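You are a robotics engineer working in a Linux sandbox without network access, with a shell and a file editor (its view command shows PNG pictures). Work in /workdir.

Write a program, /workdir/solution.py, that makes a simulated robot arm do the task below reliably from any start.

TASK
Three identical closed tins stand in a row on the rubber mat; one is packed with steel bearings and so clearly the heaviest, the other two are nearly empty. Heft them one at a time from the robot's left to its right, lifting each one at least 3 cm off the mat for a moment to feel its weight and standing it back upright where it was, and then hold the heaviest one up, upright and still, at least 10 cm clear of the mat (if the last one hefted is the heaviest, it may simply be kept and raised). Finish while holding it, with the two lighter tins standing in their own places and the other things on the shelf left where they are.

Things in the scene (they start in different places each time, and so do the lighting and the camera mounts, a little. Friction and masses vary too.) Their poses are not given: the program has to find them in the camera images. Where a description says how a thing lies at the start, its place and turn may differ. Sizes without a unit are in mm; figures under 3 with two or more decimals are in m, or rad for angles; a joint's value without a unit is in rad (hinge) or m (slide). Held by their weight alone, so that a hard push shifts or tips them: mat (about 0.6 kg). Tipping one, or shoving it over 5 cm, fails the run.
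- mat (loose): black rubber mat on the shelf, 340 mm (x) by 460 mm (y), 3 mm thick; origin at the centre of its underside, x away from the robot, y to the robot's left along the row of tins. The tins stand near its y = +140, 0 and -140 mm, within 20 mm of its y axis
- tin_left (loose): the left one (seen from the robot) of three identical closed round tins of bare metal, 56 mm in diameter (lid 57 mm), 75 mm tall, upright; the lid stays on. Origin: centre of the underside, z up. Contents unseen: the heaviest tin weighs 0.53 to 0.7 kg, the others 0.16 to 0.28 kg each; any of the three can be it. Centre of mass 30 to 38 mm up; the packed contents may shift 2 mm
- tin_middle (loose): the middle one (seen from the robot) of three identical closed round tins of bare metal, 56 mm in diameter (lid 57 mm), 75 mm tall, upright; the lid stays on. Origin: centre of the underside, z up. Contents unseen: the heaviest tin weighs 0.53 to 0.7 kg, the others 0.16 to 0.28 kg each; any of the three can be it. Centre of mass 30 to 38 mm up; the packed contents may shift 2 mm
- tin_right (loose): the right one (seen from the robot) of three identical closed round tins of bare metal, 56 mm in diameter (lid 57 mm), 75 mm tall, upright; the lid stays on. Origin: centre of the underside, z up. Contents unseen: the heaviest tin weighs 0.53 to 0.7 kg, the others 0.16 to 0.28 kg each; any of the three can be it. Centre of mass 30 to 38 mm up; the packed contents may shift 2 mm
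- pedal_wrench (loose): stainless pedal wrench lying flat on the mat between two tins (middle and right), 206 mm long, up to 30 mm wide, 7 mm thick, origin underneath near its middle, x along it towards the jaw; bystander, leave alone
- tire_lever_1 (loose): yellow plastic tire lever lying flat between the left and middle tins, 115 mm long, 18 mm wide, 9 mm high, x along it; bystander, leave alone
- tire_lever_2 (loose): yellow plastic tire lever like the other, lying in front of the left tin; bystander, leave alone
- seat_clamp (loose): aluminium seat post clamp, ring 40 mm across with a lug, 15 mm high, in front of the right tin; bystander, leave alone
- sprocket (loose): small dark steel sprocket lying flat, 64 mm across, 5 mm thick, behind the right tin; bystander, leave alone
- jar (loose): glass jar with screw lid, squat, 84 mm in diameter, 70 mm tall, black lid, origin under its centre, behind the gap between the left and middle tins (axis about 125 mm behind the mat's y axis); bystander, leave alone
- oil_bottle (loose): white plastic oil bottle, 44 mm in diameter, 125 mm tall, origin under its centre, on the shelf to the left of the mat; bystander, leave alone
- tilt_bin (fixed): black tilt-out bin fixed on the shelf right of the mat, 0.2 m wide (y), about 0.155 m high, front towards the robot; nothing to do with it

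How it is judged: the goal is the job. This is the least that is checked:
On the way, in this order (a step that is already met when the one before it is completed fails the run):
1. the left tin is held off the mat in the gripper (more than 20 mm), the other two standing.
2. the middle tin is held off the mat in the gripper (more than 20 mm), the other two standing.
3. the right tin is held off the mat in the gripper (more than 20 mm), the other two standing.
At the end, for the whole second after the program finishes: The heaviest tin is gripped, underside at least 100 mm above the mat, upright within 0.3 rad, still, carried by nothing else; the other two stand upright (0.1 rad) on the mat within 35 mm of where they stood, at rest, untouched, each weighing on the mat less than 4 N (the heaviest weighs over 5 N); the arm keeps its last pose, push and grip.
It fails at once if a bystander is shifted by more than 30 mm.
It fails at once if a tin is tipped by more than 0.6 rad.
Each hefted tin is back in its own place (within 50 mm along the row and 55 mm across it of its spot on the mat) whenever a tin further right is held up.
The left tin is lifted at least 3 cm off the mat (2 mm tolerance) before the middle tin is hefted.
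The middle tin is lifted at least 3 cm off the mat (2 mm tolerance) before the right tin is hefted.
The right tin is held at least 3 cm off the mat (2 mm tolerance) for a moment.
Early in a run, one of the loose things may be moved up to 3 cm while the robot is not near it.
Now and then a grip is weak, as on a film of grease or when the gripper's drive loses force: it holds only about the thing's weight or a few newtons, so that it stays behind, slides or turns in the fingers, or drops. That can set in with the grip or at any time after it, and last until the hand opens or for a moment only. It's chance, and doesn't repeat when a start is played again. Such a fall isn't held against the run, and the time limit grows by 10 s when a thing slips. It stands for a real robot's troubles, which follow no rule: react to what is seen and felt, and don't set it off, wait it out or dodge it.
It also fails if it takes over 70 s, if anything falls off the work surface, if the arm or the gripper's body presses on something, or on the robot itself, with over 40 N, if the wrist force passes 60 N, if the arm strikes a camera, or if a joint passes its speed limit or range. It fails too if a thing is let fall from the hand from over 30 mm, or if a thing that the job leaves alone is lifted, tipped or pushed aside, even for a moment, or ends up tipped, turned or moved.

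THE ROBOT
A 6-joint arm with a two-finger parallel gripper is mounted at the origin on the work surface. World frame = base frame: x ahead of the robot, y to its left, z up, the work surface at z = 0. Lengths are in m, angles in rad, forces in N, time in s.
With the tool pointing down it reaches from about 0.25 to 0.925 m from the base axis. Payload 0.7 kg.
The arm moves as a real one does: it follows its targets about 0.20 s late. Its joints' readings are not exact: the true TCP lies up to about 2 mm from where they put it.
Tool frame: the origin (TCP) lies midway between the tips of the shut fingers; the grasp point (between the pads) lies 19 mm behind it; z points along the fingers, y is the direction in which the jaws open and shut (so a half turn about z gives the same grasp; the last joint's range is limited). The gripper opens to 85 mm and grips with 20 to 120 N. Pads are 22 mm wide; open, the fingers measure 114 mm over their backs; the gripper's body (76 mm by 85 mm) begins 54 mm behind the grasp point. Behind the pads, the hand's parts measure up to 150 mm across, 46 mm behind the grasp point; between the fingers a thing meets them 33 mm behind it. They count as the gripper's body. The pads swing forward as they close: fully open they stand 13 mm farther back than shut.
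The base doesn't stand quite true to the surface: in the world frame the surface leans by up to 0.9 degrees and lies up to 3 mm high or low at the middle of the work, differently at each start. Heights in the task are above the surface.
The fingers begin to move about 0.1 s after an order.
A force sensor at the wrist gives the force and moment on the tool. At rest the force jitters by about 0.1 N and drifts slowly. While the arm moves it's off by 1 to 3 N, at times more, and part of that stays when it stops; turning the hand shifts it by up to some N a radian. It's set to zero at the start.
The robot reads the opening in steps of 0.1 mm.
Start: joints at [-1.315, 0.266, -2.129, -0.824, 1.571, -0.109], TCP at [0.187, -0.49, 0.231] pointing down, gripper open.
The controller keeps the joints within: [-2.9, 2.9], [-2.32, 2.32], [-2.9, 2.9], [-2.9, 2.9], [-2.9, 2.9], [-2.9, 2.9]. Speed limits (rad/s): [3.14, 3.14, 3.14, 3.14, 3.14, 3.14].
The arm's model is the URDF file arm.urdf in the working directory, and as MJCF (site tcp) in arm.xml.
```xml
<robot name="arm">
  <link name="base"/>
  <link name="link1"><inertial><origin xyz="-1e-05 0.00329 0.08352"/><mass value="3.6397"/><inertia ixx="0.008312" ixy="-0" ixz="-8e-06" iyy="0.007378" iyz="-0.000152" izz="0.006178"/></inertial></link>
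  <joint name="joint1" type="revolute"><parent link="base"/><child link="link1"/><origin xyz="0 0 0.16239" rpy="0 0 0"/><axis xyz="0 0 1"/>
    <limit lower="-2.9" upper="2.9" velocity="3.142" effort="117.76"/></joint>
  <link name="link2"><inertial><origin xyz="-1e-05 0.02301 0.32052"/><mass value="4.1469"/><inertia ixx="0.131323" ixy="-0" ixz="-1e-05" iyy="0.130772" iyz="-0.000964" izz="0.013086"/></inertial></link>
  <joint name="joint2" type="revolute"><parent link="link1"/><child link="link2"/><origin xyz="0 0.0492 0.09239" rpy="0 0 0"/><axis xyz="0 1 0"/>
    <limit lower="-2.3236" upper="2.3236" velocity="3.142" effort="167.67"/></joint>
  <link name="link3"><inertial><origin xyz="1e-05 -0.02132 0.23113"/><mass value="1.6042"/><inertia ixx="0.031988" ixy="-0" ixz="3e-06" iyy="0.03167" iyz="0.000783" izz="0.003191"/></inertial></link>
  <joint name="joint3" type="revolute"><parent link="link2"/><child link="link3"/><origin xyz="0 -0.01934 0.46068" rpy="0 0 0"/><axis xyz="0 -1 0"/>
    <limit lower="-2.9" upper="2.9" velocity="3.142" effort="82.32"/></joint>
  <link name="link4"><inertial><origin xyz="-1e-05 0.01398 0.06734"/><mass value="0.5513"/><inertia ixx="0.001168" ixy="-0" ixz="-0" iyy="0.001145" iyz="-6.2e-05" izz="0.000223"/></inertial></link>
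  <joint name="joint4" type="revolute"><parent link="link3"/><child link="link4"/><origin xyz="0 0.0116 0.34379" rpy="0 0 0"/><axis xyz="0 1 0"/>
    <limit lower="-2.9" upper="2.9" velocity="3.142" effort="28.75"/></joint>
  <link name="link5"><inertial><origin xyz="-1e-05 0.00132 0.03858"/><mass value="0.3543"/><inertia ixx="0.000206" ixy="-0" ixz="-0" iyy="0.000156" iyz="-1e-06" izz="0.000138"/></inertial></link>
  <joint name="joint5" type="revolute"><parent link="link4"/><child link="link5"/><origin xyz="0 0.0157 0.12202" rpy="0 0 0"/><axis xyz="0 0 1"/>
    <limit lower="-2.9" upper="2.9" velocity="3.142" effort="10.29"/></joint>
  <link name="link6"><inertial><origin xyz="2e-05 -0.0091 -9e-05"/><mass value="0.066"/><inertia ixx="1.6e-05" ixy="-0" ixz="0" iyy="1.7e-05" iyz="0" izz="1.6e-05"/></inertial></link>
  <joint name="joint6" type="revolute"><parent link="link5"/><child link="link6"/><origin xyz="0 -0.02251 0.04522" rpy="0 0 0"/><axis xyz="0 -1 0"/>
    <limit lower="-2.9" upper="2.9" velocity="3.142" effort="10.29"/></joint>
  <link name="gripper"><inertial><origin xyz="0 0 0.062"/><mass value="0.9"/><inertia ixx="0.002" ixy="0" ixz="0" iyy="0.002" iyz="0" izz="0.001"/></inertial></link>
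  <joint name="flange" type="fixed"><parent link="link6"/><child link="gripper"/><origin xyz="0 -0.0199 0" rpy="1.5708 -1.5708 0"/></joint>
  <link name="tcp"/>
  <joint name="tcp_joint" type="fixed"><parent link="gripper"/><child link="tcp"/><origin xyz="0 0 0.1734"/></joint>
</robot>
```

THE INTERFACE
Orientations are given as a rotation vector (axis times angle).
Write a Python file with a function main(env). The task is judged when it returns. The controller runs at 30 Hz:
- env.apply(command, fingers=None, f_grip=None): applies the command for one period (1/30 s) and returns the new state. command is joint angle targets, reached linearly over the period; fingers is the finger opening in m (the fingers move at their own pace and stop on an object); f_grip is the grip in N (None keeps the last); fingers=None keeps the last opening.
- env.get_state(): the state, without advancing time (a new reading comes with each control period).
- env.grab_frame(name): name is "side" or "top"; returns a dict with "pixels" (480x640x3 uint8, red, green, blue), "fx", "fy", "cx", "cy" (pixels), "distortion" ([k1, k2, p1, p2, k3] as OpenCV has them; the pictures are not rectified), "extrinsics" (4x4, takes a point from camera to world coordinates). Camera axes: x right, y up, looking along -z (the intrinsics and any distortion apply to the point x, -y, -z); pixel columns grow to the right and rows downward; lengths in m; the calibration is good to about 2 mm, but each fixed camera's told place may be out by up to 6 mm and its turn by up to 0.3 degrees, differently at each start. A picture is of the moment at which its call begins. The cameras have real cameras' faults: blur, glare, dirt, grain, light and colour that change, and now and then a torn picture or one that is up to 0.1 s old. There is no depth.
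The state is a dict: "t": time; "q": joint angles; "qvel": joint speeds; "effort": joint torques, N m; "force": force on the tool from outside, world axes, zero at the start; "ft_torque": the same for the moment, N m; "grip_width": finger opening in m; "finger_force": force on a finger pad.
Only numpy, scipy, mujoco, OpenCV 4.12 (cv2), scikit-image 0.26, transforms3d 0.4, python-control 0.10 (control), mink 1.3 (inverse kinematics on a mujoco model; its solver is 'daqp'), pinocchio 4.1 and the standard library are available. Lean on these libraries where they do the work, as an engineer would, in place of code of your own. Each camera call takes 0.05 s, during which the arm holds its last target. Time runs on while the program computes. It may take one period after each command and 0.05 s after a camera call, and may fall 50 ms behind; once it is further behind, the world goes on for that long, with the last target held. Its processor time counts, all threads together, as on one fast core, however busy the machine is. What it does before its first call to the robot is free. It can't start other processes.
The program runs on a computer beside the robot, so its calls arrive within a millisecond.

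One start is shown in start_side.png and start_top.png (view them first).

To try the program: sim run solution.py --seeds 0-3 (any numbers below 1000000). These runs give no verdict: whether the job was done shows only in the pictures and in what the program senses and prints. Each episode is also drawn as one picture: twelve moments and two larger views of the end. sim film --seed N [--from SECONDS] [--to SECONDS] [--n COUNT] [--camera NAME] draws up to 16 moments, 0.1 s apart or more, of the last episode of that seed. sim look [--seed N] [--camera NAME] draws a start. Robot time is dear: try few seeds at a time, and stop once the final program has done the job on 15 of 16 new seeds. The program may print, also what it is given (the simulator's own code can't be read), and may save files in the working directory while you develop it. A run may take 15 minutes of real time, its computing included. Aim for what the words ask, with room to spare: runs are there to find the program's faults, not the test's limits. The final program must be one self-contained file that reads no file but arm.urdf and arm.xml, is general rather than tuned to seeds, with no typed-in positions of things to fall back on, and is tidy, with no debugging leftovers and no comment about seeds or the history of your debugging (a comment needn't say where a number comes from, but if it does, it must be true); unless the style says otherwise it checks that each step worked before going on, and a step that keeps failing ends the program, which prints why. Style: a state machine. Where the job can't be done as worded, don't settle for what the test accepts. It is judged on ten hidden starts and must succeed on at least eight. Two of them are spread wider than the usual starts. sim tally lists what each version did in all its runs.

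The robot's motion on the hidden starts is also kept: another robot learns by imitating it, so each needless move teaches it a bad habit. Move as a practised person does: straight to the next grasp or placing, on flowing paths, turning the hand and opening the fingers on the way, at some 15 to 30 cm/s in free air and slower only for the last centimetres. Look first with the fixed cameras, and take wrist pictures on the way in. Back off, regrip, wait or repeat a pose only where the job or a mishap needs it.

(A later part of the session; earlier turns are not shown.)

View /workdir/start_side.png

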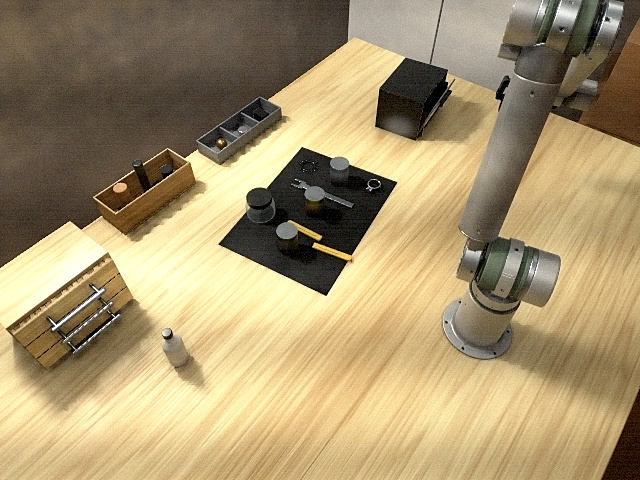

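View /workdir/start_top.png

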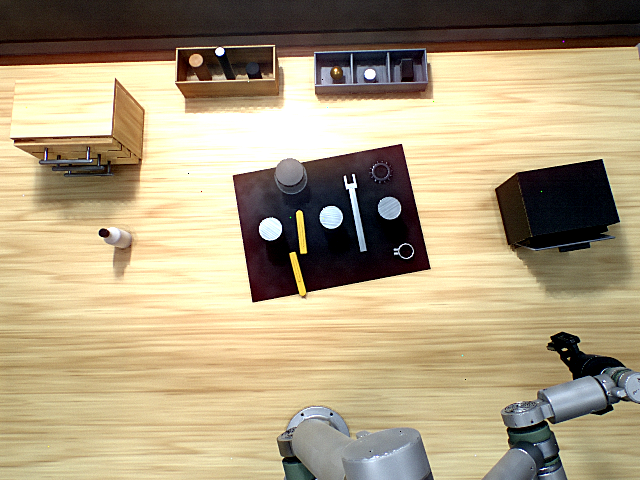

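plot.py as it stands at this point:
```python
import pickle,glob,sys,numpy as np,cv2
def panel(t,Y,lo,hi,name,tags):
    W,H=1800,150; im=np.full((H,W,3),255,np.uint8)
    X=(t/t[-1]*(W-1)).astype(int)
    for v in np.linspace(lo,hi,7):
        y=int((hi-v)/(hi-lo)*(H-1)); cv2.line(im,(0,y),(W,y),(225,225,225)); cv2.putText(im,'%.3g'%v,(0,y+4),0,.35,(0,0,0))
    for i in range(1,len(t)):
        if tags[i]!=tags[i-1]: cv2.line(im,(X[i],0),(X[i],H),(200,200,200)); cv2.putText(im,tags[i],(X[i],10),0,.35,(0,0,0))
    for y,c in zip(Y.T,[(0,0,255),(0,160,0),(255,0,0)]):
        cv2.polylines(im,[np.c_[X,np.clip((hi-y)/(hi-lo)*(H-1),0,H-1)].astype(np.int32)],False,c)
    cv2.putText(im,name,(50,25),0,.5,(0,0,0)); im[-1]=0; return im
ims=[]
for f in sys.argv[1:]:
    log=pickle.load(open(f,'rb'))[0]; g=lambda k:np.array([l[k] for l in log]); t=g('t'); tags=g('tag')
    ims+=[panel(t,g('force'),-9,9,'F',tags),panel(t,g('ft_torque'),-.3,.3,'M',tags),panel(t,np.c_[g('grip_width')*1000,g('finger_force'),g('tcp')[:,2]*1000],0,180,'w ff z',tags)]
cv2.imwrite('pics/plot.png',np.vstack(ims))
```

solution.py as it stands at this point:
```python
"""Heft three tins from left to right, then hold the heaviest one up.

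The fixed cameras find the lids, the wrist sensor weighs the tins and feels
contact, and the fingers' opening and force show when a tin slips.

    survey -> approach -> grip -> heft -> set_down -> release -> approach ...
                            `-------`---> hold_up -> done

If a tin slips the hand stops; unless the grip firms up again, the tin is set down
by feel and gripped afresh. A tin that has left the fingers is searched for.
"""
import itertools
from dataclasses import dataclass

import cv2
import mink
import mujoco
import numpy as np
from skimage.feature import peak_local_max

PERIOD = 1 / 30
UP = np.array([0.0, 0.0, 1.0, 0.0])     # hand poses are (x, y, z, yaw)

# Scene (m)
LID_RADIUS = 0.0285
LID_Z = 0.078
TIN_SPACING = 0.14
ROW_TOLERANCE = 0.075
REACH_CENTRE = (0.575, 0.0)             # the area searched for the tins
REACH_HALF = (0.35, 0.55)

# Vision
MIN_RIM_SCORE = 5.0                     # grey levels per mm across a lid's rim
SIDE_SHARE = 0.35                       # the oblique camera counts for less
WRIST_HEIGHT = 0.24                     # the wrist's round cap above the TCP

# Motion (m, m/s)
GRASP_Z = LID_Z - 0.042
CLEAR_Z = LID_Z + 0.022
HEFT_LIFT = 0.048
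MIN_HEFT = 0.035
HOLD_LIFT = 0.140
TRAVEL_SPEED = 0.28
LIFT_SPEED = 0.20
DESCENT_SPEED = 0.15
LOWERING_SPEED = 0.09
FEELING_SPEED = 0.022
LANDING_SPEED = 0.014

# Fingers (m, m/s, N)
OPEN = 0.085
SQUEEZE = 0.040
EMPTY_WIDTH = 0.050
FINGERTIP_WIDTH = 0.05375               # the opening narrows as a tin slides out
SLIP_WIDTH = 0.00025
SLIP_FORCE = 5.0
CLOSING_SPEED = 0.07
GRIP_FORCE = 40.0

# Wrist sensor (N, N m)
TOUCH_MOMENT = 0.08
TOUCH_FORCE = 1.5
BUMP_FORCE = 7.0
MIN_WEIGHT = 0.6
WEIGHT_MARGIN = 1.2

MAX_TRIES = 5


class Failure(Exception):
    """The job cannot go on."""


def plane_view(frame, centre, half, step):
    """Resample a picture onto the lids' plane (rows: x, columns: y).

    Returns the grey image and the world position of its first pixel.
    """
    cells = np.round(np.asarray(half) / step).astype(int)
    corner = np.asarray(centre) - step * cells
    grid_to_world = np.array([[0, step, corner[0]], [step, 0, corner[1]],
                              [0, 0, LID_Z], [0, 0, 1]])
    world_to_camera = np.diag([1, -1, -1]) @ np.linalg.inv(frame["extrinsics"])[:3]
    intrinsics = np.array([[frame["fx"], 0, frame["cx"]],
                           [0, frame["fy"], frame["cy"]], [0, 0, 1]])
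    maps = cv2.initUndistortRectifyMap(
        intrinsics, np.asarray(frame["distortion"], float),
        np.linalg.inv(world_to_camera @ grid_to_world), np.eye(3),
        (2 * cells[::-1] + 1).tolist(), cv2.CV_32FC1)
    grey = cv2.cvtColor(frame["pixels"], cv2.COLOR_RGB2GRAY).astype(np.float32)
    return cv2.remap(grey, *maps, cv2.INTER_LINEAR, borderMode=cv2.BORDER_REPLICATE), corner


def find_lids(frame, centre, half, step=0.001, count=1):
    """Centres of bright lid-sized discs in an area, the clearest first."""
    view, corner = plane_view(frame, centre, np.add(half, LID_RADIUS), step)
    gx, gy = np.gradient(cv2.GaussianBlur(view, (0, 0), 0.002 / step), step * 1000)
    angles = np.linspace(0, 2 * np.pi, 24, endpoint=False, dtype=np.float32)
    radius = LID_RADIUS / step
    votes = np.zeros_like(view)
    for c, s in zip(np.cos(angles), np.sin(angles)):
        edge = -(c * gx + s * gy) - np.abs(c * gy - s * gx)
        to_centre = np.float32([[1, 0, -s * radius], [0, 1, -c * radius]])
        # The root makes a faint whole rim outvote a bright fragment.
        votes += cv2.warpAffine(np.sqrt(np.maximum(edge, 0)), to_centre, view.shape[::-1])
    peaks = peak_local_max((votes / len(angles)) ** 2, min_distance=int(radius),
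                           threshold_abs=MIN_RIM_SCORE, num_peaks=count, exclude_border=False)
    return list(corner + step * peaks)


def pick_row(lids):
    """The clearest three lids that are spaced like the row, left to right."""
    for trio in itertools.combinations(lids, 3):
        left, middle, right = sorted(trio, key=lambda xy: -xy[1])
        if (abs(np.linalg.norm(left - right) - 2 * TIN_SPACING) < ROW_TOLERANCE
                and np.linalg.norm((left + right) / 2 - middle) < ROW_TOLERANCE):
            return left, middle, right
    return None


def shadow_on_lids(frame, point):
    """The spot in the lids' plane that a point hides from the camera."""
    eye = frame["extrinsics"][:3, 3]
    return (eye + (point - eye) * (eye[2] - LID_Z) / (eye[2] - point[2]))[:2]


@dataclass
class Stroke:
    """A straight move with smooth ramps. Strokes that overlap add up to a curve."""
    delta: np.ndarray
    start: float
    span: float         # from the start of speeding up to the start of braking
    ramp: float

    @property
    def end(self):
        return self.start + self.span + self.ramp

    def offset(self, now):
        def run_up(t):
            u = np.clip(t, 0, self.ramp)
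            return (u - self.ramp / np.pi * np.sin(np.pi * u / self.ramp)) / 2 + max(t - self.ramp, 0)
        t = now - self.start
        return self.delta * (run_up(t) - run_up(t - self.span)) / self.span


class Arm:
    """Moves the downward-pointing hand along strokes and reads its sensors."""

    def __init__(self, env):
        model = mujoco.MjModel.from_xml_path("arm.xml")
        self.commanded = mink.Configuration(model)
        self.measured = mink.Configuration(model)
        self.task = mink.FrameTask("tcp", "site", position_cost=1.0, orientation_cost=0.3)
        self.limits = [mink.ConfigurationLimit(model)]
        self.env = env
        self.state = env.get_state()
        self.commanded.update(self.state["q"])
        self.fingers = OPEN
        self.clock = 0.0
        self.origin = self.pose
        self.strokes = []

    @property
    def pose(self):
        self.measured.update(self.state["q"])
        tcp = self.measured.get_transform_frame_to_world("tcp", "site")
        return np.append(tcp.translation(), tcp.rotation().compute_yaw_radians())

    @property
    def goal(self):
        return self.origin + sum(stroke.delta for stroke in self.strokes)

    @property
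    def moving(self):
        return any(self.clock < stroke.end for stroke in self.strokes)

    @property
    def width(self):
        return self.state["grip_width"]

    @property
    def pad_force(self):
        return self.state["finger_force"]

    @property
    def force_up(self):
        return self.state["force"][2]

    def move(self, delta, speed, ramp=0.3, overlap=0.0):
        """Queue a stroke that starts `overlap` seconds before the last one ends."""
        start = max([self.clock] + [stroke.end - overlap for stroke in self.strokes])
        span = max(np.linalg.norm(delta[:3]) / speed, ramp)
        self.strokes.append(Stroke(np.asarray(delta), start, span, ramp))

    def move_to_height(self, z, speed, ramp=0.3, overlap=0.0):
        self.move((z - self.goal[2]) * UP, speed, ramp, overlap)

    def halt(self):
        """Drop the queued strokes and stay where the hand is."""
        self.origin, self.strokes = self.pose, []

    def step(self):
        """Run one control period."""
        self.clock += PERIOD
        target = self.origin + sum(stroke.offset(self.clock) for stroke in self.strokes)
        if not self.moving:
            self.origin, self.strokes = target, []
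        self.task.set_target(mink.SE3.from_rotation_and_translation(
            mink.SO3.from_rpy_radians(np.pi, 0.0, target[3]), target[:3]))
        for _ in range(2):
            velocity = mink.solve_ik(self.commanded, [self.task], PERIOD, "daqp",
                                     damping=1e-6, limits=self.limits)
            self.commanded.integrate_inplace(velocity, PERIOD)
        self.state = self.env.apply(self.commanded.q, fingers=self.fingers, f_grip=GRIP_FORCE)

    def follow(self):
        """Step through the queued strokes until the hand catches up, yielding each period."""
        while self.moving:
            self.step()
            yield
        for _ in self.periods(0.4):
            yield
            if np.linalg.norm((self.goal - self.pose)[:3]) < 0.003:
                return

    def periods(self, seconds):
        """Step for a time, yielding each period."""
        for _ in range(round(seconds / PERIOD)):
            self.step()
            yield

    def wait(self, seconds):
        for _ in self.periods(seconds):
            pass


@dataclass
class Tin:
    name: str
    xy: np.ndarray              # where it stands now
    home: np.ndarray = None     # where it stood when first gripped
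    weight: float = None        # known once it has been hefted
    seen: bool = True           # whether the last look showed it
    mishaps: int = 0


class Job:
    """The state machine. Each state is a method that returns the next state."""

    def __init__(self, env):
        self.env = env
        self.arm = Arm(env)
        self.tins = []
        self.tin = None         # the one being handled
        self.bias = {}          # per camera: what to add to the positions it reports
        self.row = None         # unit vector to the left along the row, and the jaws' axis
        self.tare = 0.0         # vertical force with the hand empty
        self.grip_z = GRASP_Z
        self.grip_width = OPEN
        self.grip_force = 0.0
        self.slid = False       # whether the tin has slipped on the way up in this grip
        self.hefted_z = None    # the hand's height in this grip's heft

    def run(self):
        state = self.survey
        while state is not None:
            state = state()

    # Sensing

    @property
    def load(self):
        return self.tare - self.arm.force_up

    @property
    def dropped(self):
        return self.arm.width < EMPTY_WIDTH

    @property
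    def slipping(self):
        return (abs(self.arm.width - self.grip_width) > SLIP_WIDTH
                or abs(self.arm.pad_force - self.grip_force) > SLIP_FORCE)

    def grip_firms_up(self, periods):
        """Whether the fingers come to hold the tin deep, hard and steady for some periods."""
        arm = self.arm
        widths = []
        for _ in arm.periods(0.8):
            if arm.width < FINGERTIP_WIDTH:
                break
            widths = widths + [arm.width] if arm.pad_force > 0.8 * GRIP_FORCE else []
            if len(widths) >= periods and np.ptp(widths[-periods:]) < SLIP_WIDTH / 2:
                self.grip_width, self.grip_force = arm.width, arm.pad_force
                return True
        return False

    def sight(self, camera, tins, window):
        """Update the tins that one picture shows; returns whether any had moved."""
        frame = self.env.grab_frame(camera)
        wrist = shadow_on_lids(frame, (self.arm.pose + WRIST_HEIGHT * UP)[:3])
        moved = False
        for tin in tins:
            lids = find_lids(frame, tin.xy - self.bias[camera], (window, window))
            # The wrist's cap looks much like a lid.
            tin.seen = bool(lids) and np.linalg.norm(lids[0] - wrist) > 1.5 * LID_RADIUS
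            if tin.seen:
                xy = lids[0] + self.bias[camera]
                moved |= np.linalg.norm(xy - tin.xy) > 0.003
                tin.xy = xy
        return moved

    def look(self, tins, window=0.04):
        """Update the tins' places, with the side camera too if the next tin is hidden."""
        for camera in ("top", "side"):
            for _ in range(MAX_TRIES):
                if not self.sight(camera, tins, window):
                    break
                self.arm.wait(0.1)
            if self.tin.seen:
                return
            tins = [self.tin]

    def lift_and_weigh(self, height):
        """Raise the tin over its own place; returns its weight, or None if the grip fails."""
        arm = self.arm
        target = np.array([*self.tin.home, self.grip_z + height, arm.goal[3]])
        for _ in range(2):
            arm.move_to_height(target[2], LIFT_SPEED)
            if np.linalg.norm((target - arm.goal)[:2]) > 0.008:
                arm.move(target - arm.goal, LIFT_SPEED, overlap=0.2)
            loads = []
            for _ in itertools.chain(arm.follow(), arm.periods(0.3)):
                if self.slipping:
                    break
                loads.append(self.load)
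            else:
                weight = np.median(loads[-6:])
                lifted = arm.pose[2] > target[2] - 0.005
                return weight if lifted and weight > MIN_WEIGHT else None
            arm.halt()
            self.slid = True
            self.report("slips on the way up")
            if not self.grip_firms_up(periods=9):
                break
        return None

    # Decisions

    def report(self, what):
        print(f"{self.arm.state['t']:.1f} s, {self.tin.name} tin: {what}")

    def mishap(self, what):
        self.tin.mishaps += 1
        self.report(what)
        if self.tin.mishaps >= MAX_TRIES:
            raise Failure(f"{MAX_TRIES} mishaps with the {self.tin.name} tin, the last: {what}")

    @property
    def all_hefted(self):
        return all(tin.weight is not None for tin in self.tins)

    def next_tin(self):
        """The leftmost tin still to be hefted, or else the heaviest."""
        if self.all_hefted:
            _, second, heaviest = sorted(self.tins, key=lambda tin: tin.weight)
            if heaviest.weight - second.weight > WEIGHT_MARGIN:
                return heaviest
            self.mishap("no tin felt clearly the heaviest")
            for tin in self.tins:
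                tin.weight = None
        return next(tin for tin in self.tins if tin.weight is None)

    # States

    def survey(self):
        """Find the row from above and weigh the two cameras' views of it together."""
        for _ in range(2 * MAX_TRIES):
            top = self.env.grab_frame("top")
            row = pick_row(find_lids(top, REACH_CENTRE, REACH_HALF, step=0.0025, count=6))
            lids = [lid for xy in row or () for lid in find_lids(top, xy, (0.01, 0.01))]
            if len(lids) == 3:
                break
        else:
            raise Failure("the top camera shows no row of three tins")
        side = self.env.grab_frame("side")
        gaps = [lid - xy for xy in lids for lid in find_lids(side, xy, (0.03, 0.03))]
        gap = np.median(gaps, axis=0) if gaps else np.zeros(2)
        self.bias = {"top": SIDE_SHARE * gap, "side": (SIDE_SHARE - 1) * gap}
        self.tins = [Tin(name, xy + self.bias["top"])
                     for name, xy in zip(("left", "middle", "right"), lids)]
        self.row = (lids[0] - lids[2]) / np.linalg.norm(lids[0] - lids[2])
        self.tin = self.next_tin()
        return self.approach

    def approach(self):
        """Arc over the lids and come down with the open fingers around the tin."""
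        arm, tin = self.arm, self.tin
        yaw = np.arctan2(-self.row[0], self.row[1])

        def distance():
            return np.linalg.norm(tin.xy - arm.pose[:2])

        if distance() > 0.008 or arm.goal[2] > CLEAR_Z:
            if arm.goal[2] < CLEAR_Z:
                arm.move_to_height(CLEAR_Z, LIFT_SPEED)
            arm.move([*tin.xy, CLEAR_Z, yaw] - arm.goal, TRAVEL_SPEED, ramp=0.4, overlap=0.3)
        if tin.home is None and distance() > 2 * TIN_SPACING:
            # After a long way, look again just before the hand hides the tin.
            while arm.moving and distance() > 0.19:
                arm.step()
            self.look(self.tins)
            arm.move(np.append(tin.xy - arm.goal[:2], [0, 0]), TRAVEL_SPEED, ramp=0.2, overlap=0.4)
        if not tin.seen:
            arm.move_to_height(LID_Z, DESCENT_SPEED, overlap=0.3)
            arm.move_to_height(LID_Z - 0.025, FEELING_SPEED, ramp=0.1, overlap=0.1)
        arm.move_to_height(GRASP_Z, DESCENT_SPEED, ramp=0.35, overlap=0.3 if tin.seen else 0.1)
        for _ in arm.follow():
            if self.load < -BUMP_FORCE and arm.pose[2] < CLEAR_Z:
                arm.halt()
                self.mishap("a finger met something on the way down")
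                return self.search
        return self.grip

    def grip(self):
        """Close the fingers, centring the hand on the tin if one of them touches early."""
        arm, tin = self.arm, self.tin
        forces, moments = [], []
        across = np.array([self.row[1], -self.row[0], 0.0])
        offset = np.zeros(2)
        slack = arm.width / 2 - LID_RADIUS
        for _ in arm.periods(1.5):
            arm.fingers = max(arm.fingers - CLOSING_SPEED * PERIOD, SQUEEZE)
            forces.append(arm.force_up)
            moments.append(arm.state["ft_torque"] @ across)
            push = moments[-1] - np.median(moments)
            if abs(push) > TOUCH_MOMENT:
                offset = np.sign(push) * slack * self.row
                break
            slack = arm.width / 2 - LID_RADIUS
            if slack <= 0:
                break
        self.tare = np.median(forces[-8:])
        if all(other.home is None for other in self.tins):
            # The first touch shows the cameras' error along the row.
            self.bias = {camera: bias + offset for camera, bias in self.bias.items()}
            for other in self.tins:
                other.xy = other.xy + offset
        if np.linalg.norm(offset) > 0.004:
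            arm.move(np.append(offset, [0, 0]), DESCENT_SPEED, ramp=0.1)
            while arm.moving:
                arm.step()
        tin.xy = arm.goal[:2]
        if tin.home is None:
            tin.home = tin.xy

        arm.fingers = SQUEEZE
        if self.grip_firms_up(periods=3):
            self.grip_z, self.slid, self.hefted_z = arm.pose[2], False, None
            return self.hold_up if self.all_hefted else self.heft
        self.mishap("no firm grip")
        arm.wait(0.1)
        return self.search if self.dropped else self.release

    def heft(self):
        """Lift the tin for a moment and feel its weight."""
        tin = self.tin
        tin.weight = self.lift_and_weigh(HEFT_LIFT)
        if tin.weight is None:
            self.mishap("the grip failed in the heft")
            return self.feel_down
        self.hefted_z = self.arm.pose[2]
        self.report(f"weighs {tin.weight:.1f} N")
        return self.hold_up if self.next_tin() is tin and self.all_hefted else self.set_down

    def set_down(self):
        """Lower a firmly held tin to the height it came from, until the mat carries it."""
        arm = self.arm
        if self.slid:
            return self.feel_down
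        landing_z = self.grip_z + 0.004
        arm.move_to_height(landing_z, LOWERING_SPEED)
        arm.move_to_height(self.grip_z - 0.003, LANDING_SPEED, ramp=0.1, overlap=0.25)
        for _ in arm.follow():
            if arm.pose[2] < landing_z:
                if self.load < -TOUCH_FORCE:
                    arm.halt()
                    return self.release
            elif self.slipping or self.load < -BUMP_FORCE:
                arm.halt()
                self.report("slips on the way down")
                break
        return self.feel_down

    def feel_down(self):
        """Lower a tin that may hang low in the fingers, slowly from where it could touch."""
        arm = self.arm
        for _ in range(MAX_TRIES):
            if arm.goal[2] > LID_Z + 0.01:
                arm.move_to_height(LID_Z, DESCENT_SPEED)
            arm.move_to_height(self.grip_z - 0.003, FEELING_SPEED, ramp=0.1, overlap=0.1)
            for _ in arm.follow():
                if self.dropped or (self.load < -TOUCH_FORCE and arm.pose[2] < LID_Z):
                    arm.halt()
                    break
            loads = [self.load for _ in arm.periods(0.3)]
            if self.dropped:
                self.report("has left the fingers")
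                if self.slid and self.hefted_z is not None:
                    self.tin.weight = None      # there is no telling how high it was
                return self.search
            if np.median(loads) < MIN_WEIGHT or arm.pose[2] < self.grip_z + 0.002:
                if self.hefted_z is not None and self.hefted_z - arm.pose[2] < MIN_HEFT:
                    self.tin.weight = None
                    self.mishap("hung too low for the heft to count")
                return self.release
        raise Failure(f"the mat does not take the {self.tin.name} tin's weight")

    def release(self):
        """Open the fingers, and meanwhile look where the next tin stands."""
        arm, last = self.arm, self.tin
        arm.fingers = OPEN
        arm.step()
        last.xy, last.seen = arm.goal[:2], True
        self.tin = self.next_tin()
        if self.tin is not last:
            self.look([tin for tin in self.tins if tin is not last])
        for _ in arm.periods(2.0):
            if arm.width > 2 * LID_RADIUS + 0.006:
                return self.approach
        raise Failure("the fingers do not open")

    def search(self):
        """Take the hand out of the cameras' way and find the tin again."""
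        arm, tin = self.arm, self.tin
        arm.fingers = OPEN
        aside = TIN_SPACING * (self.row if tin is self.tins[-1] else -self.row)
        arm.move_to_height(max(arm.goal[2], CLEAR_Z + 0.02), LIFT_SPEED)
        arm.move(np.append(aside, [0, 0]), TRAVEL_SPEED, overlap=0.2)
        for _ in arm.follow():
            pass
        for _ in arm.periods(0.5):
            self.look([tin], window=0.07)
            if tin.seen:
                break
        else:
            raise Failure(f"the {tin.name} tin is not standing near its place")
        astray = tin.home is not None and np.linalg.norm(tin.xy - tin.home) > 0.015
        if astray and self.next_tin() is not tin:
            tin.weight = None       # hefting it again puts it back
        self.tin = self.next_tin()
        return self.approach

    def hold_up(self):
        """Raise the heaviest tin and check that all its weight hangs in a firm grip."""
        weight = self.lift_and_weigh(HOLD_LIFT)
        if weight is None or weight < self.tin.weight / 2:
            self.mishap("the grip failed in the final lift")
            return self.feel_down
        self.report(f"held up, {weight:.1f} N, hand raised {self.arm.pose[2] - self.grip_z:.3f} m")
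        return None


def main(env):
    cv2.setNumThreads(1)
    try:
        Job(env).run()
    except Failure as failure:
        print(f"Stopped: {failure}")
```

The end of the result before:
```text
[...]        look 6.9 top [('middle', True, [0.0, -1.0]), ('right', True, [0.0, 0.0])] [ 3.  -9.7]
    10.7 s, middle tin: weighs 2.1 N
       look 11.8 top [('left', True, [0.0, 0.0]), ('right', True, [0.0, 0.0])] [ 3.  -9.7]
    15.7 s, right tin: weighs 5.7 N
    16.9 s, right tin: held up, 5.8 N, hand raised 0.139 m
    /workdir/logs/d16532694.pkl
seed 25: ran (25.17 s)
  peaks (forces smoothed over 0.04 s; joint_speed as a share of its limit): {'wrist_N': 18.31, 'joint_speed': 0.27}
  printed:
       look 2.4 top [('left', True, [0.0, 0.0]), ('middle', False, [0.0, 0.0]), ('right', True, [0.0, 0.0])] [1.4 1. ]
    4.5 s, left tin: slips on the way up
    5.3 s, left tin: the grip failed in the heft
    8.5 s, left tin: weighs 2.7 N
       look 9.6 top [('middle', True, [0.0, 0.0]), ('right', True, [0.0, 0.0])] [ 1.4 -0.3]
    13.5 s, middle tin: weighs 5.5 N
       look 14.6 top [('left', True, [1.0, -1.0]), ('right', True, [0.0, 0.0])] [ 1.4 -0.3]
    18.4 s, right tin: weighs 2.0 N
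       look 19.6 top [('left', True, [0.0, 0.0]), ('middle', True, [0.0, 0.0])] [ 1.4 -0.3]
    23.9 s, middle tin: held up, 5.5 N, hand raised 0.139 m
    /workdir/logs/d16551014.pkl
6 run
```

```bash
cd /workdir; ls -t pics | head -7; cp pics/film_*_23.png pics/a.png; python3 plot.py logs/d16502921.pkl logs/d16514704.pkl logs/d16551014.pkl; sim tally
```

View /workdir/pics/a.png

View /workdir/pics/plot.png

```text
film_31_25.png
film_31_24.png
film_31_23.png
film_31_22.png
film_31_21.png
film_31_20.png
plot.png
version 1, cap.py: 2 runs, on seeds 0-1; peak wrist force 0 N, highest fall 0 mm, largest shift of a thing to be left alone 0 mm
version 2, cap.py: 14 runs, on seeds 2-15; peak wrist force 0 N, highest fall 0 mm, largest shift of a thing to be left alone 0 mm
version 3, proto.py: 4 runs, on seeds 0,9-11; peak wrist force 32 N, highest fall 1 mm, largest shift of a thing to be left alone 12 mm
version 4, exp.py: 1 runs, on seeds 11; peak wrist force 53 N, highest fall 0 mm, largest shift of a thing to be left alone 4 mm
version 5, dev.py: 4 runs, on seeds 9-12; peak wrist force 23 N, highest fall 1 mm, largest shift of a thing to be left alone 130 mm
version 6, dev.py: 6 runs, on seeds 20-25; peak wrist force 22 N, highest fall 0 mm, largest shift of a thing to be left alone 140 mm
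The program as it stands hasn't run.
```

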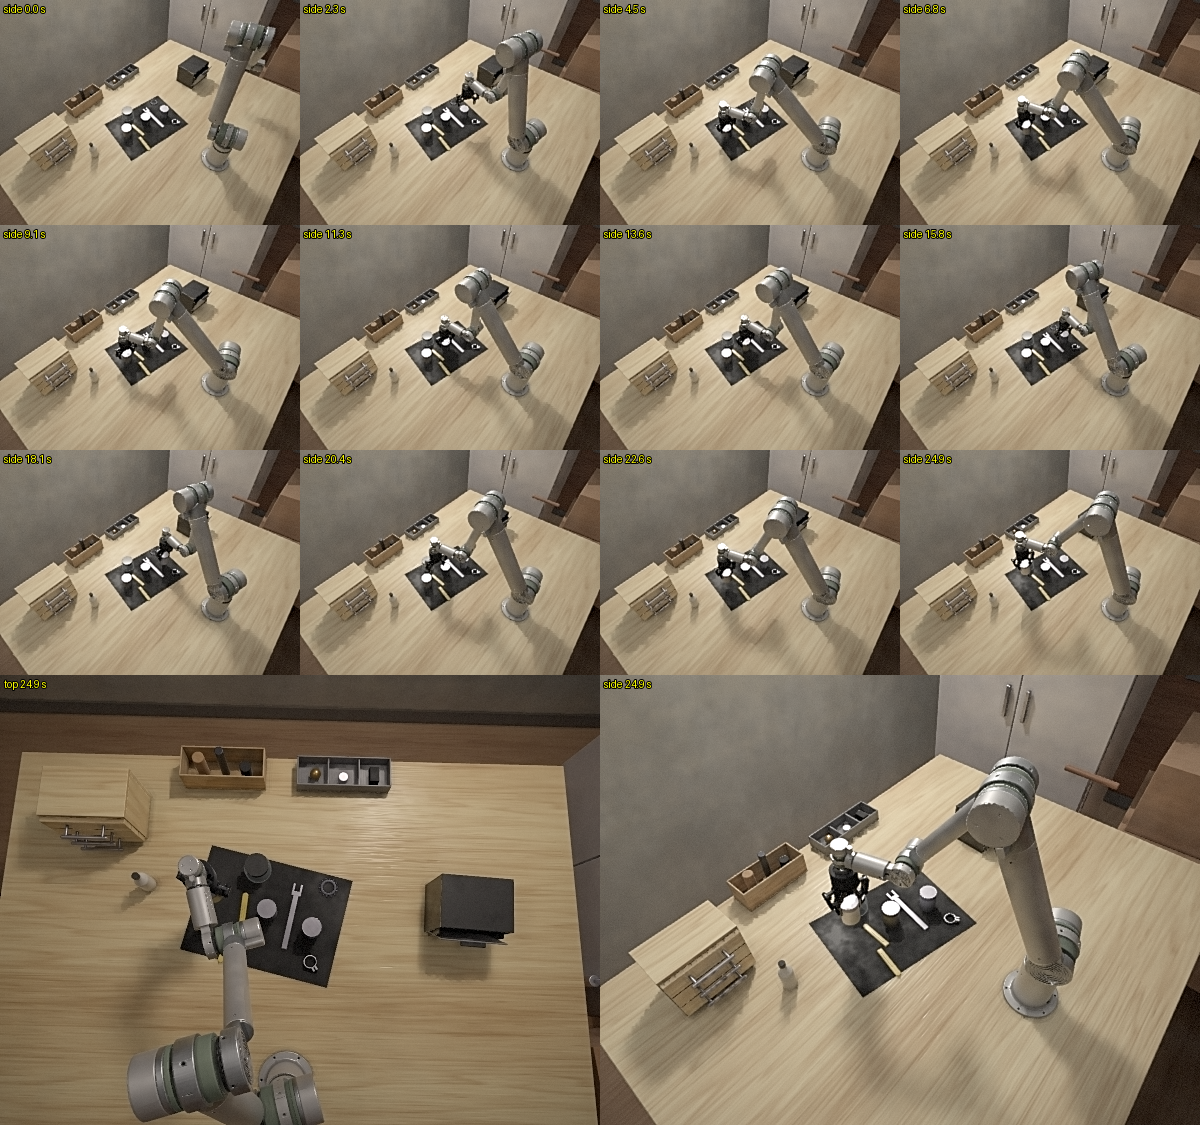

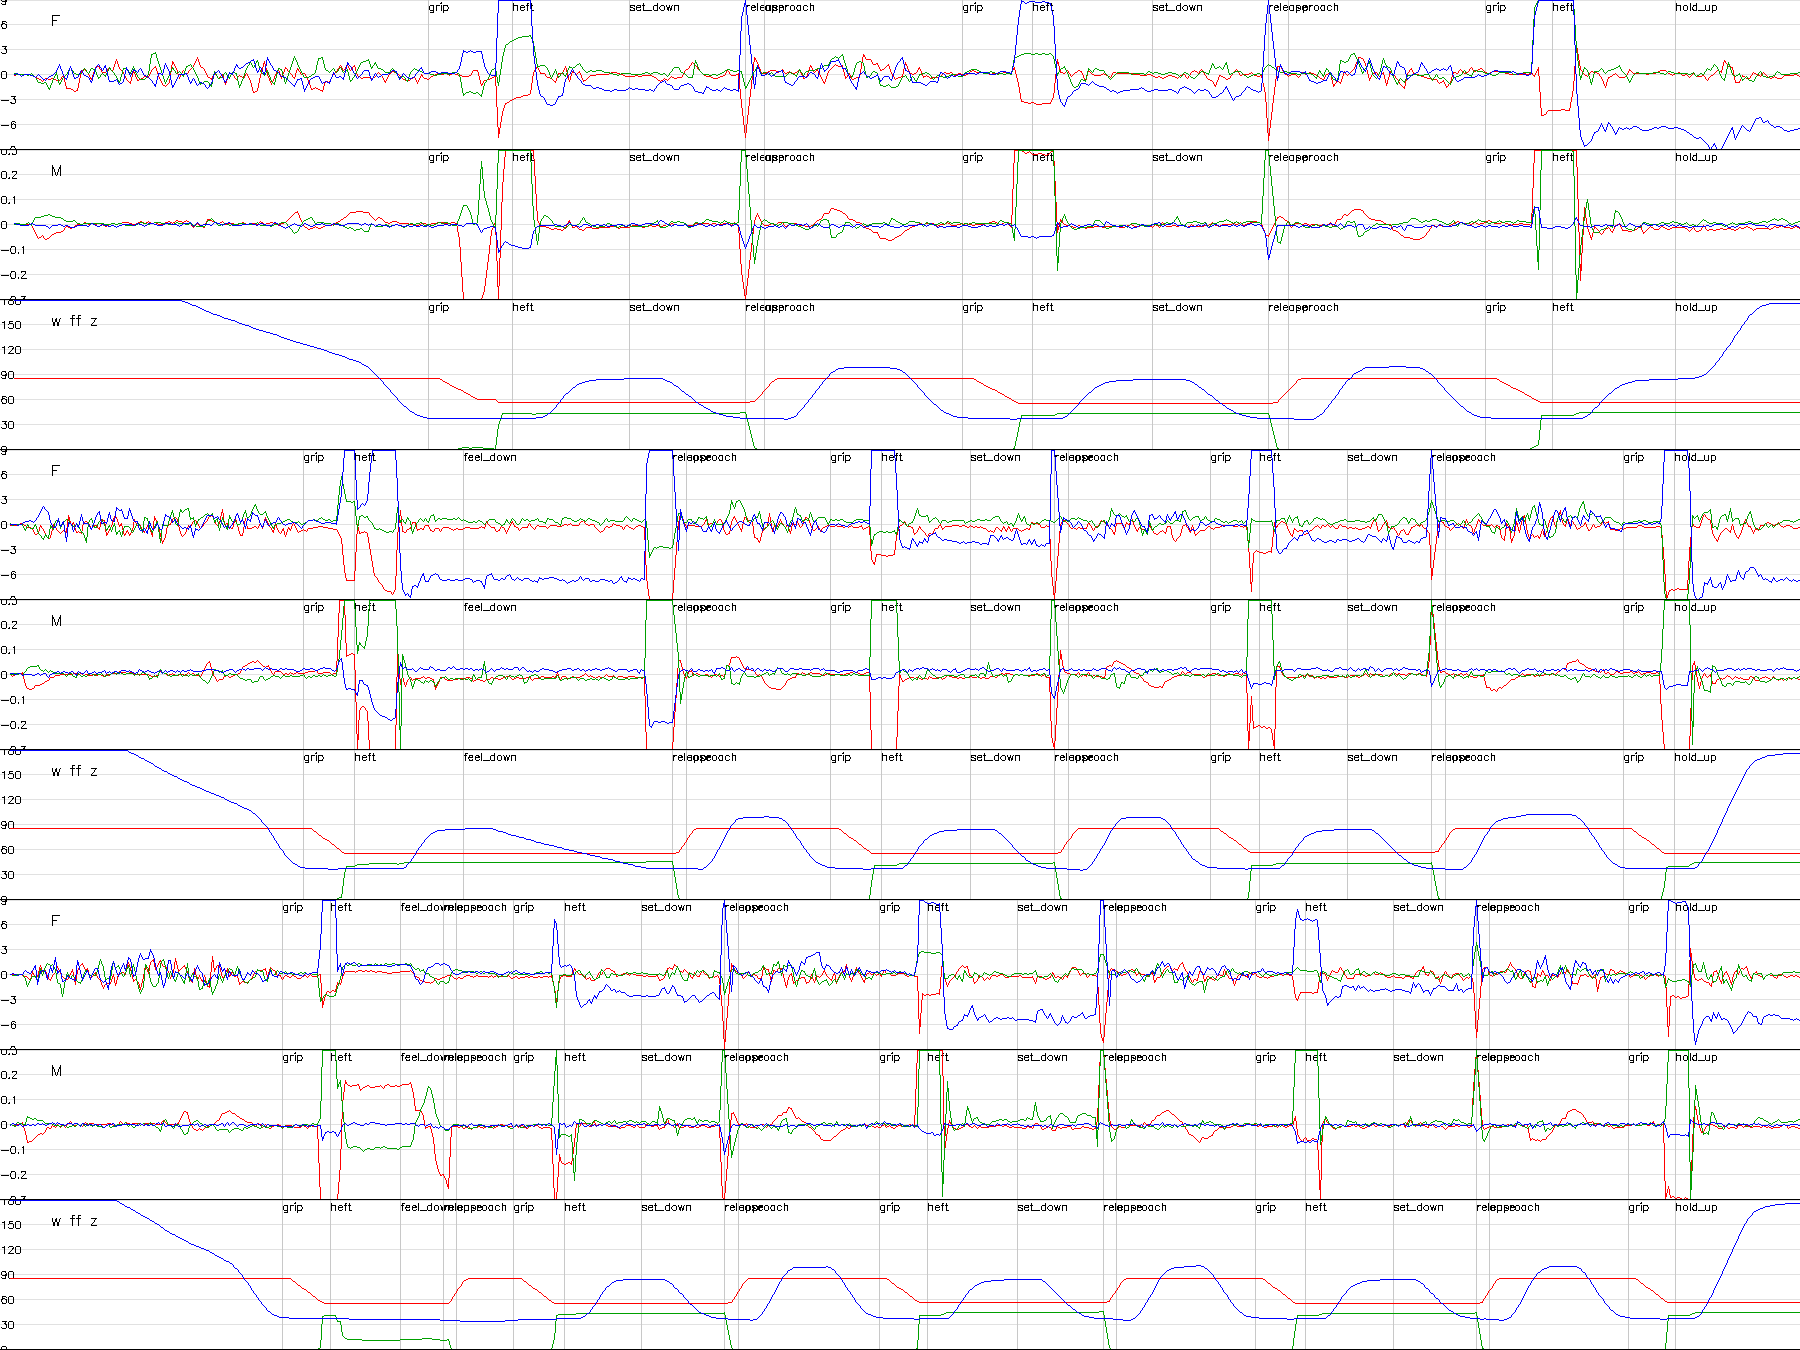

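```bash
cd /workdir; python3 - <<'E'
s=open('solution.py').read()
def rep(a,b):
    global s
    assert s.count(a)==1,a
    s=s.replace(a,b)
rep("SLIP_FORCE = 5.0","SLIP_FORCE = 7.0")
rep("def grip_firms_up(self, periods):","def grip_firms_up(self, periods, min_width):")
rep("hold the tin deep, hard and steady","hold the tin hard and steady")
rep("if arm.width < FINGERTIP_WIDTH:","if arm.width < min_width:")
rep("(periods=9)","(periods=9, min_width=FINGERTIP_WIDTH)")
rep("(periods=3)","(periods=3, min_width=EMPTY_WIDTH)")
rep("""        arm.wait(0.1)
        return self.search if""","""        return self.search if""")
rep("num_peaks=count, exclude_border=False)","num_peaks=count)")
rep("hold_up -> done","hold_up -> confirm")
rep("""self.grip_z:.3f} m")
        return None
""","""self.grip_z:.3f} m")
        return self.confirm

    def confirm(self):
        \"\"\"Check from above that the lighter tins stand in their places.\"\"\"
        lighter = [tin for tin in self.tins if tin is not self.tin]
        self.sight("top", lighter)
        for tin in lighter:
            off = np.linalg.norm(tin.xy - tin.home)
            if not tin.seen:
                print(f"The {tin.name} tin cannot be seen.")
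            elif off > PLACE_TOLERANCE:
                raise Failure(f"the {tin.name} tin is {off:.3f} m from its place")
            else:
                print(f"The {tin.name} tin stands {off:.3f} m from its place.")
        return None
""")
rep("def sight(self, camera, tins, window):","def sight(self, camera, tins, window=LOOK_WINDOW):")
rep("window=0.04","window=LOOK_WINDOW")
rep("window=0.07","window=SEARCH_WINDOW")
rep("tin.home) > 0.015","tin.home) > PLACE_TOLERANCE")
rep("ROW_TOLERANCE = 0.075\n","ROW_TOLERANCE = 0.075\nPLACE_TOLERANCE = 0.02\n")
rep("WRIST_HEIGHT = 0.24 ","LOOK_WINDOW = 0.045                     # how far a tin may have moved between looks\nSEARCH_WINDOW = 0.07                    # the same after a mishap\nWRIST_HEIGHT = 0.24 ")
open('solution.py','w').write(s)
E
cat > inj.txt <<'E'

_m2=main
def main(env):
    first=env.grab_frame('top')['pixels']
    sv=Job.survey; job=[]
    def survey(self):
        r=sv(self); job.append(self)
        self.tins[0].xy=self.tins[0].xy+[.02,-.022]; return r
    Job.survey=survey
    class E:
        n=0; done=set()
        get_state=staticmethod(env.get_state); grab_frame=staticmethod(env.grab_frame)
        def apply(s,q,fingers=None,f_grip=None):
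            j=job[0]; key=(j.tin.name,j.all_hefted)
            if key not in s.done and j.arm.pad_force>30 and (key==('middle',False) and j.arm.pose[2]>0.082 or j.all_hefted and j.arm.pose[2]>0.10):
                s.done.add(key); s.n=5; print('   INJECT drop')
            if s.n>0: s.n-=1; fingers=0.062
            return env.apply(q,fingers=fingers,f_grip=f_grip)
    _m2(E())
    last=env.grab_frame('top')['pixels']
    cv2.imwrite('/workdir/pics/diff%d.png'%time.time_ns(),np.hstack([x[70:370,100:500,::-1] for x in (first,last,cv2.absdiff(first,last))]))
E
cat solution.py tail.txt inj.txt > inject.py; sim run inject.py --seeds 30-32 | grep -v drawn; python3 -c "
import cv2,glob,numpy as np
cv2.imwrite('pics/a.png',np.vstack([cv2.imread(f) for f in sorted(glob.glob('pics/diff*'))]))"
```

View /workdir/pics/a.png

```text
seed 30: ran (32.92 s)
  peaks (forces smoothed over 0.04 s; joint_speed as a share of its limit): {'wrist_N': 25.95, 'joint_speed': 0.24}
  printed:
       look 3.0 top [('left', True, [-20.0, 22.0]), ('middle', False, [0.0, 0.0]), ('right', True, [0.0, 0.0])] [3.2 1.4]
       look 3.1 top [('left', True, [0.0, 0.0]), ('middle', False, [0.0, 0.0]), ('right', True, [0.0, 0.0])] [3.2 1.4]
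    6.0 s, left tin: weighs 2.8 N
       look 7.1 top [('middle', True, [0.0, 0.0]), ('right', True, [0.0, -0.0])] [3.1 2.7]
    9.9 s, middle tin: slips on the way up
    10.7 s, middle tin: the grip failed in the heft
       INJECT drop
    13.7 s, middle tin: slips on the way up
    14.0 s, middle tin: the grip failed in the heft
    14.3 s, middle tin: has left the fingers
       look 15.7 top [('middle', True, [1.0, 1.0])] [3.1 2.7]
    18.1 s, middle tin: slips on the way up
    18.9 s, middle tin: the grip failed in the heft
    22.1 s, middle tin: weighs 2.1 N
       look 23.2 top [('left', True, [0.0, 1.0]), ('right', True, [0.0, 0.0])] [3.1 2.7]
    27.0 s, right tin: weighs 6.0 N
       INJECT drop
    27.6 s, right tin: slips on the way up
    27.8 s, right tin: the grip failed in the final lift
    28.1 s, right tin: has left the fingers
       look 29.6 top [('right', False, [0.0, 0.0])] [3.1 2.7]
       look 29.6 side [('right', False, [0.0, 0.0])] [3.1 2.7]
       look 29.7 top [('right', False, [0.0, 0.0])] [3.1 2.7]
       look 29.7 side [('right', False, [0.0, 0.0])] [3.1 2.7]
       look 29.9 top [('right', False, [0.0, 0.0])] [3.1 2.7]
       look 29.9 side [('right', False, [0.0, 0.0])] [3.1 2.7]
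       look 30.0 top [('right', False, [0.0, 0.0])] [3.1 2.7]
       look 30.0 side [('right', False, [0.0, 0.0])] [3.1 2.7]
       look 30.1 top [('right', False, [0.0, 0.0])] [3.1 2.7]
       look 30.1 side [('right', False, [0.0, 0.0])] [3.1 2.7]
       look 30.3 top [('right', False, [0.0, 0.0])] [3.1 2.7]
       look 30.3 side [('right', False, [0.0, 0.0])] [3.1 2.7]
       look 30.4 top [('right', False, [0.0, 0.0])] [3.1 2.7]
       look 30.4 side [('right', False, [0.0, 0.0])] [3.1 2.7]
       look 30.5 top [('right', False, [0.0, 0.0])] [3.1 2.7]
       look 30.5 side [('right', False, [0.0, 0.0])] [3.1 2.7]
       look 30.7 top [('right', False, [0.0, 0.0])] [3.1 2.7]
       look 30.7 side [('right', False, [0.0, 0.0])] [3.1 2.7]
       look 30.8 top [('right', False, [0.0, 0.0])] [3.1 2.7]
       look 30.8 side [('right', False, [0.0, 0.0])] [3.1 2.7]
       look 30.9 top [('right', False, [0.0, 0.0])] [3.1 2.7]
       look 30.9 side [('right', False, [0.0, 0.0])] [3.1 2.7]
       look 31.1 top [('right', False, [0.0, 0.0])] [3.1 2.7]
       look 31.1 side [('right', False, [0.0, 0.0])] [3.1 2.7]
       look 31.2 top [('right', False, [0.0, 0.0])] [3.1 2.7]
       look 31.2 side [('right', False, [0.0, 0.0])] [3.1 2.7]
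       look 31.3 top [('right', False, [0.0, 0.0])] [3.1 2.7]
       look 31.3 side [('right', False, [0.0, 0.0])] [3.1 2.7]
       look 31.5 top [('right', False, [0.0, 0.0])] [3.1 2.7]
       look 31.5 side [('right', False, [0.0, 0.0])] [3.1 2.7]
    Stopped: the right tin is not standing near its place
    /workdir/logs/d16658576.pkl
seed 31: ran (37.8 s)
  peaks (forces smoothed over 0.04 s; joint_speed as a share of its limit): {'wrist_N': 32.55, 'joint_speed': 0.21}
  printed:
       look 2.7 top [('left', True, [-20.0, 22.0]), ('middle', False, [0.0, 0.0]), ('right', True, [0.0, -0.0])] [-4.2 -1.4]
       look 2.8 top [('left', True, [0.0, 0.0]), ('middle', False, [0.0, 0.0]), ('right', True, [0.0, 0.0])] [-4.2 -1.4]
    5.8 s, left tin: weighs 2.5 N
       look 6.9 top [('middle', True, [0.0, 0.0]), ('right', True, [0.0, 0.0])] [-4.2 -2.7]
       INJECT drop
    10.4 s, middle tin: slips on the way up
    10.7 s, middle tin: the grip failed in the heft
    11.0 s, middle tin: has left the fingers
       look 12.5 top [('middle', True, [-6.0, -2.0])] [-4.2 -2.7]
       look 12.6 top [('middle', True, [0.0, 0.0])] [-4.2 -2.7]
    15.9 s, middle tin: weighs 2.8 N
       look 17.0 top [('left', True, [0.0, 0.0]), ('right', True, [0.0, 0.0])] [-4.2 -2.7]
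    20.8 s, right tin: weighs 6.3 N
       INJECT drop
    21.3 s, right tin: slips on the way up
    21.6 s, right tin: the grip failed in the final lift
    21.9 s, right tin: has left the fingers
       look 23.4 top [('right', True, [-35.0, 20.0])] [-4.2 -2.7]
       look 23.5 top [('right', True, [-1.0, 0.0])] [-4.2 -2.7]
    26.1 s, right tin: slips on the way up
    26.7 s, right tin: slips on the way up
    26.8 s, right tin: the grip failed in the heft
    27.1 s, right tin: has left the fingers
       look 28.6 top [('right', True, [-4.0, -5.0])] [-4.2 -2.7]
       look 28.8 top [('right', True, [2.0, 0.0])] [-4.2 -2.7]
    31.2 s, right tin: slips on the way up
    31.3 s, right tin: the grip failed in the heft
    33.8 s, right tin: slips on the way up
    33.8 s, right tin: the grip failed in the heft
    36.4 s, right tin: slips on the way up
    36.5 s, right tin: the grip failed in the heft
    Stopped: 5 mishaps with the right tin, the last: the grip failed in the heft
    /workdir/logs/d16659630.pkl
seed 32: ran (34.95 s)
  peaks (forces smoothed over 0.04 s; joint_speed as a share of its limit): {'wrist_N': 22.98, 'joint_speed': 0.21}
  printed:
       look 3.0 top [('left', True, [-20.0, 22.0]), ('middle', False, [0.0, 0.0]), ('right', True, [0.0, 0.0])] [ 1.1 -2.5]
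       look 3.1 top [('left', True, [0.0, 0.0]), ('middle', False, [0.0, 0.0]), ('right', True, [0.0, 0.0])] [ 1.1 -2.5]
    5.2 s, left tin: slips on the way up
    6.0 s, left tin: the grip failed in the heft
    9.2 s, left tin: weighs 5.7 N
       look 10.4 top [('middle', True, [0.0, 0.0]), ('right', True, [0.0, -0.0])] [  0.1 -10.7]
       INJECT drop
    14.0 s, middle tin: slips on the way up
    14.2 s, middle tin: the grip failed in the heft
    14.6 s, middle tin: has left the fingers
       look 16.0 top [('middle', True, [-8.0, -7.0])] [  0.1 -10.7]
       look 16.1 top [('middle', True, [0.0, 0.0])] [  0.1 -10.7]
    19.6 s, middle tin: weighs 2.0 N
       look 20.8 top [('left', True, [-2.0, 1.0]), ('right', True, [0.0, 0.0])] [  0.1 -10.7]
    24.5 s, right tin: weighs 2.9 N
       look 25.6 top [('left', True, [0.0, 0.0]), ('middle', True, [0.0, 0.0])] [  0.1 -10.7]
       INJECT drop
    29.6 s, left tin: slips on the way up
    29.8 s, left tin: the grip failed in the final lift
    30.2 s, left tin: has left the fingers
       look 31.6 top [('left', False, [0.0, 0.0])] [  0.1 -10.7]
       look 31.6 side [('left', False, [0.0, 0.0])] [  0.1 -10.7]
       look 31.8 top [('left', False, [0.0, 0.0])] [  0.1 -10.7]
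       look 31.8 side [('left', False, [0.0, 0.0])] [  0.1 -10.7]
       look 31.9 top [('left', False, [0.0, 0.0])] [  0.1 -10.7]
       look 31.9 side [('left', False, [0.0, 0.0])] [  0.1 -10.7]
       look 32.0 top [('left', False, [0.0, 0.0])] [  0.1 -10.7]
       look 32.0 side [('left', False, [0.0, 0.0])] [  0.1 -10.7]
       look 32.2 top [('left', False, [0.0, 0.0])] [  0.1 -10.7]
       look 32.2 side [('left', False, [0.0, 0.0])] [  0.1 -10.7]
       look 32.3 top [('left', False, [0.0, 0.0])] [  0.1 -10.7]
       look 32.3 side [('left', False, [0.0, 0.0])] [  0.1 -10.7]
       look 32.4 top [('left', False, [0.0, 0.0])] [  0.1 -10.7]
       look 32.4 side [('left', False, [0.0, 0.0])] [  0.1 -10.7]
       look 32.6 top [('left', False, [0.0, 0.0])] [  0.1 -10.7]
       look 32.6 side [('left', False, [0.0, 0.0])] [  0.1 -10.7]
       look 32.7 top [('left', False, [0.0, 0.0])] [  0.1 -10.7]
       look 32.7 side [('left', False, [0.0, 0.0])] [  0.1 -10.7]
       look 32.8 top [('left', False, [0.0, 0.0])] [  0.1 -10.7]
       look 32.8 side [('left', False, [0.0, 0.0])] [  0.1 -10.7]
       look 33.0 top [('left', False, [0.0, 0.0])] [  0.1 -10.7]
       look 33.0 side [('left', False, [0.0, 0.0])] [  0.1 -10.7]
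       look 33.1 top [('left', False, [0.0, 0.0])] [  0.1 -10.7]
       look 33.1 side [('left', False, [0.0, 0.0])] [  0.1 -10.7]
       look 33.2 top [('left', False, [0.0, 0.0])] [  0.1 -10.7]
       look 33.2 side [('left', False, [0.0, 0.0])] [  0.1 -10.7]
       look 33.4 top [('left', False, [0.0, 0.0])] [  0.1 -10.7]
       look 33.4 side [('left', False, [0.0, 0.0])] [  0.1 -10.7]
       look 33.5 top [('left', False, [0.0, 0.0])] [  0.1 -10.7]
       look 33.5 side [('left', False, [0.0, 0.0])] [  0.1 -10.7]
    Stopped: the left tin is not standing near its place
    /workdir/logs/d16665357.pkl
3 run
```

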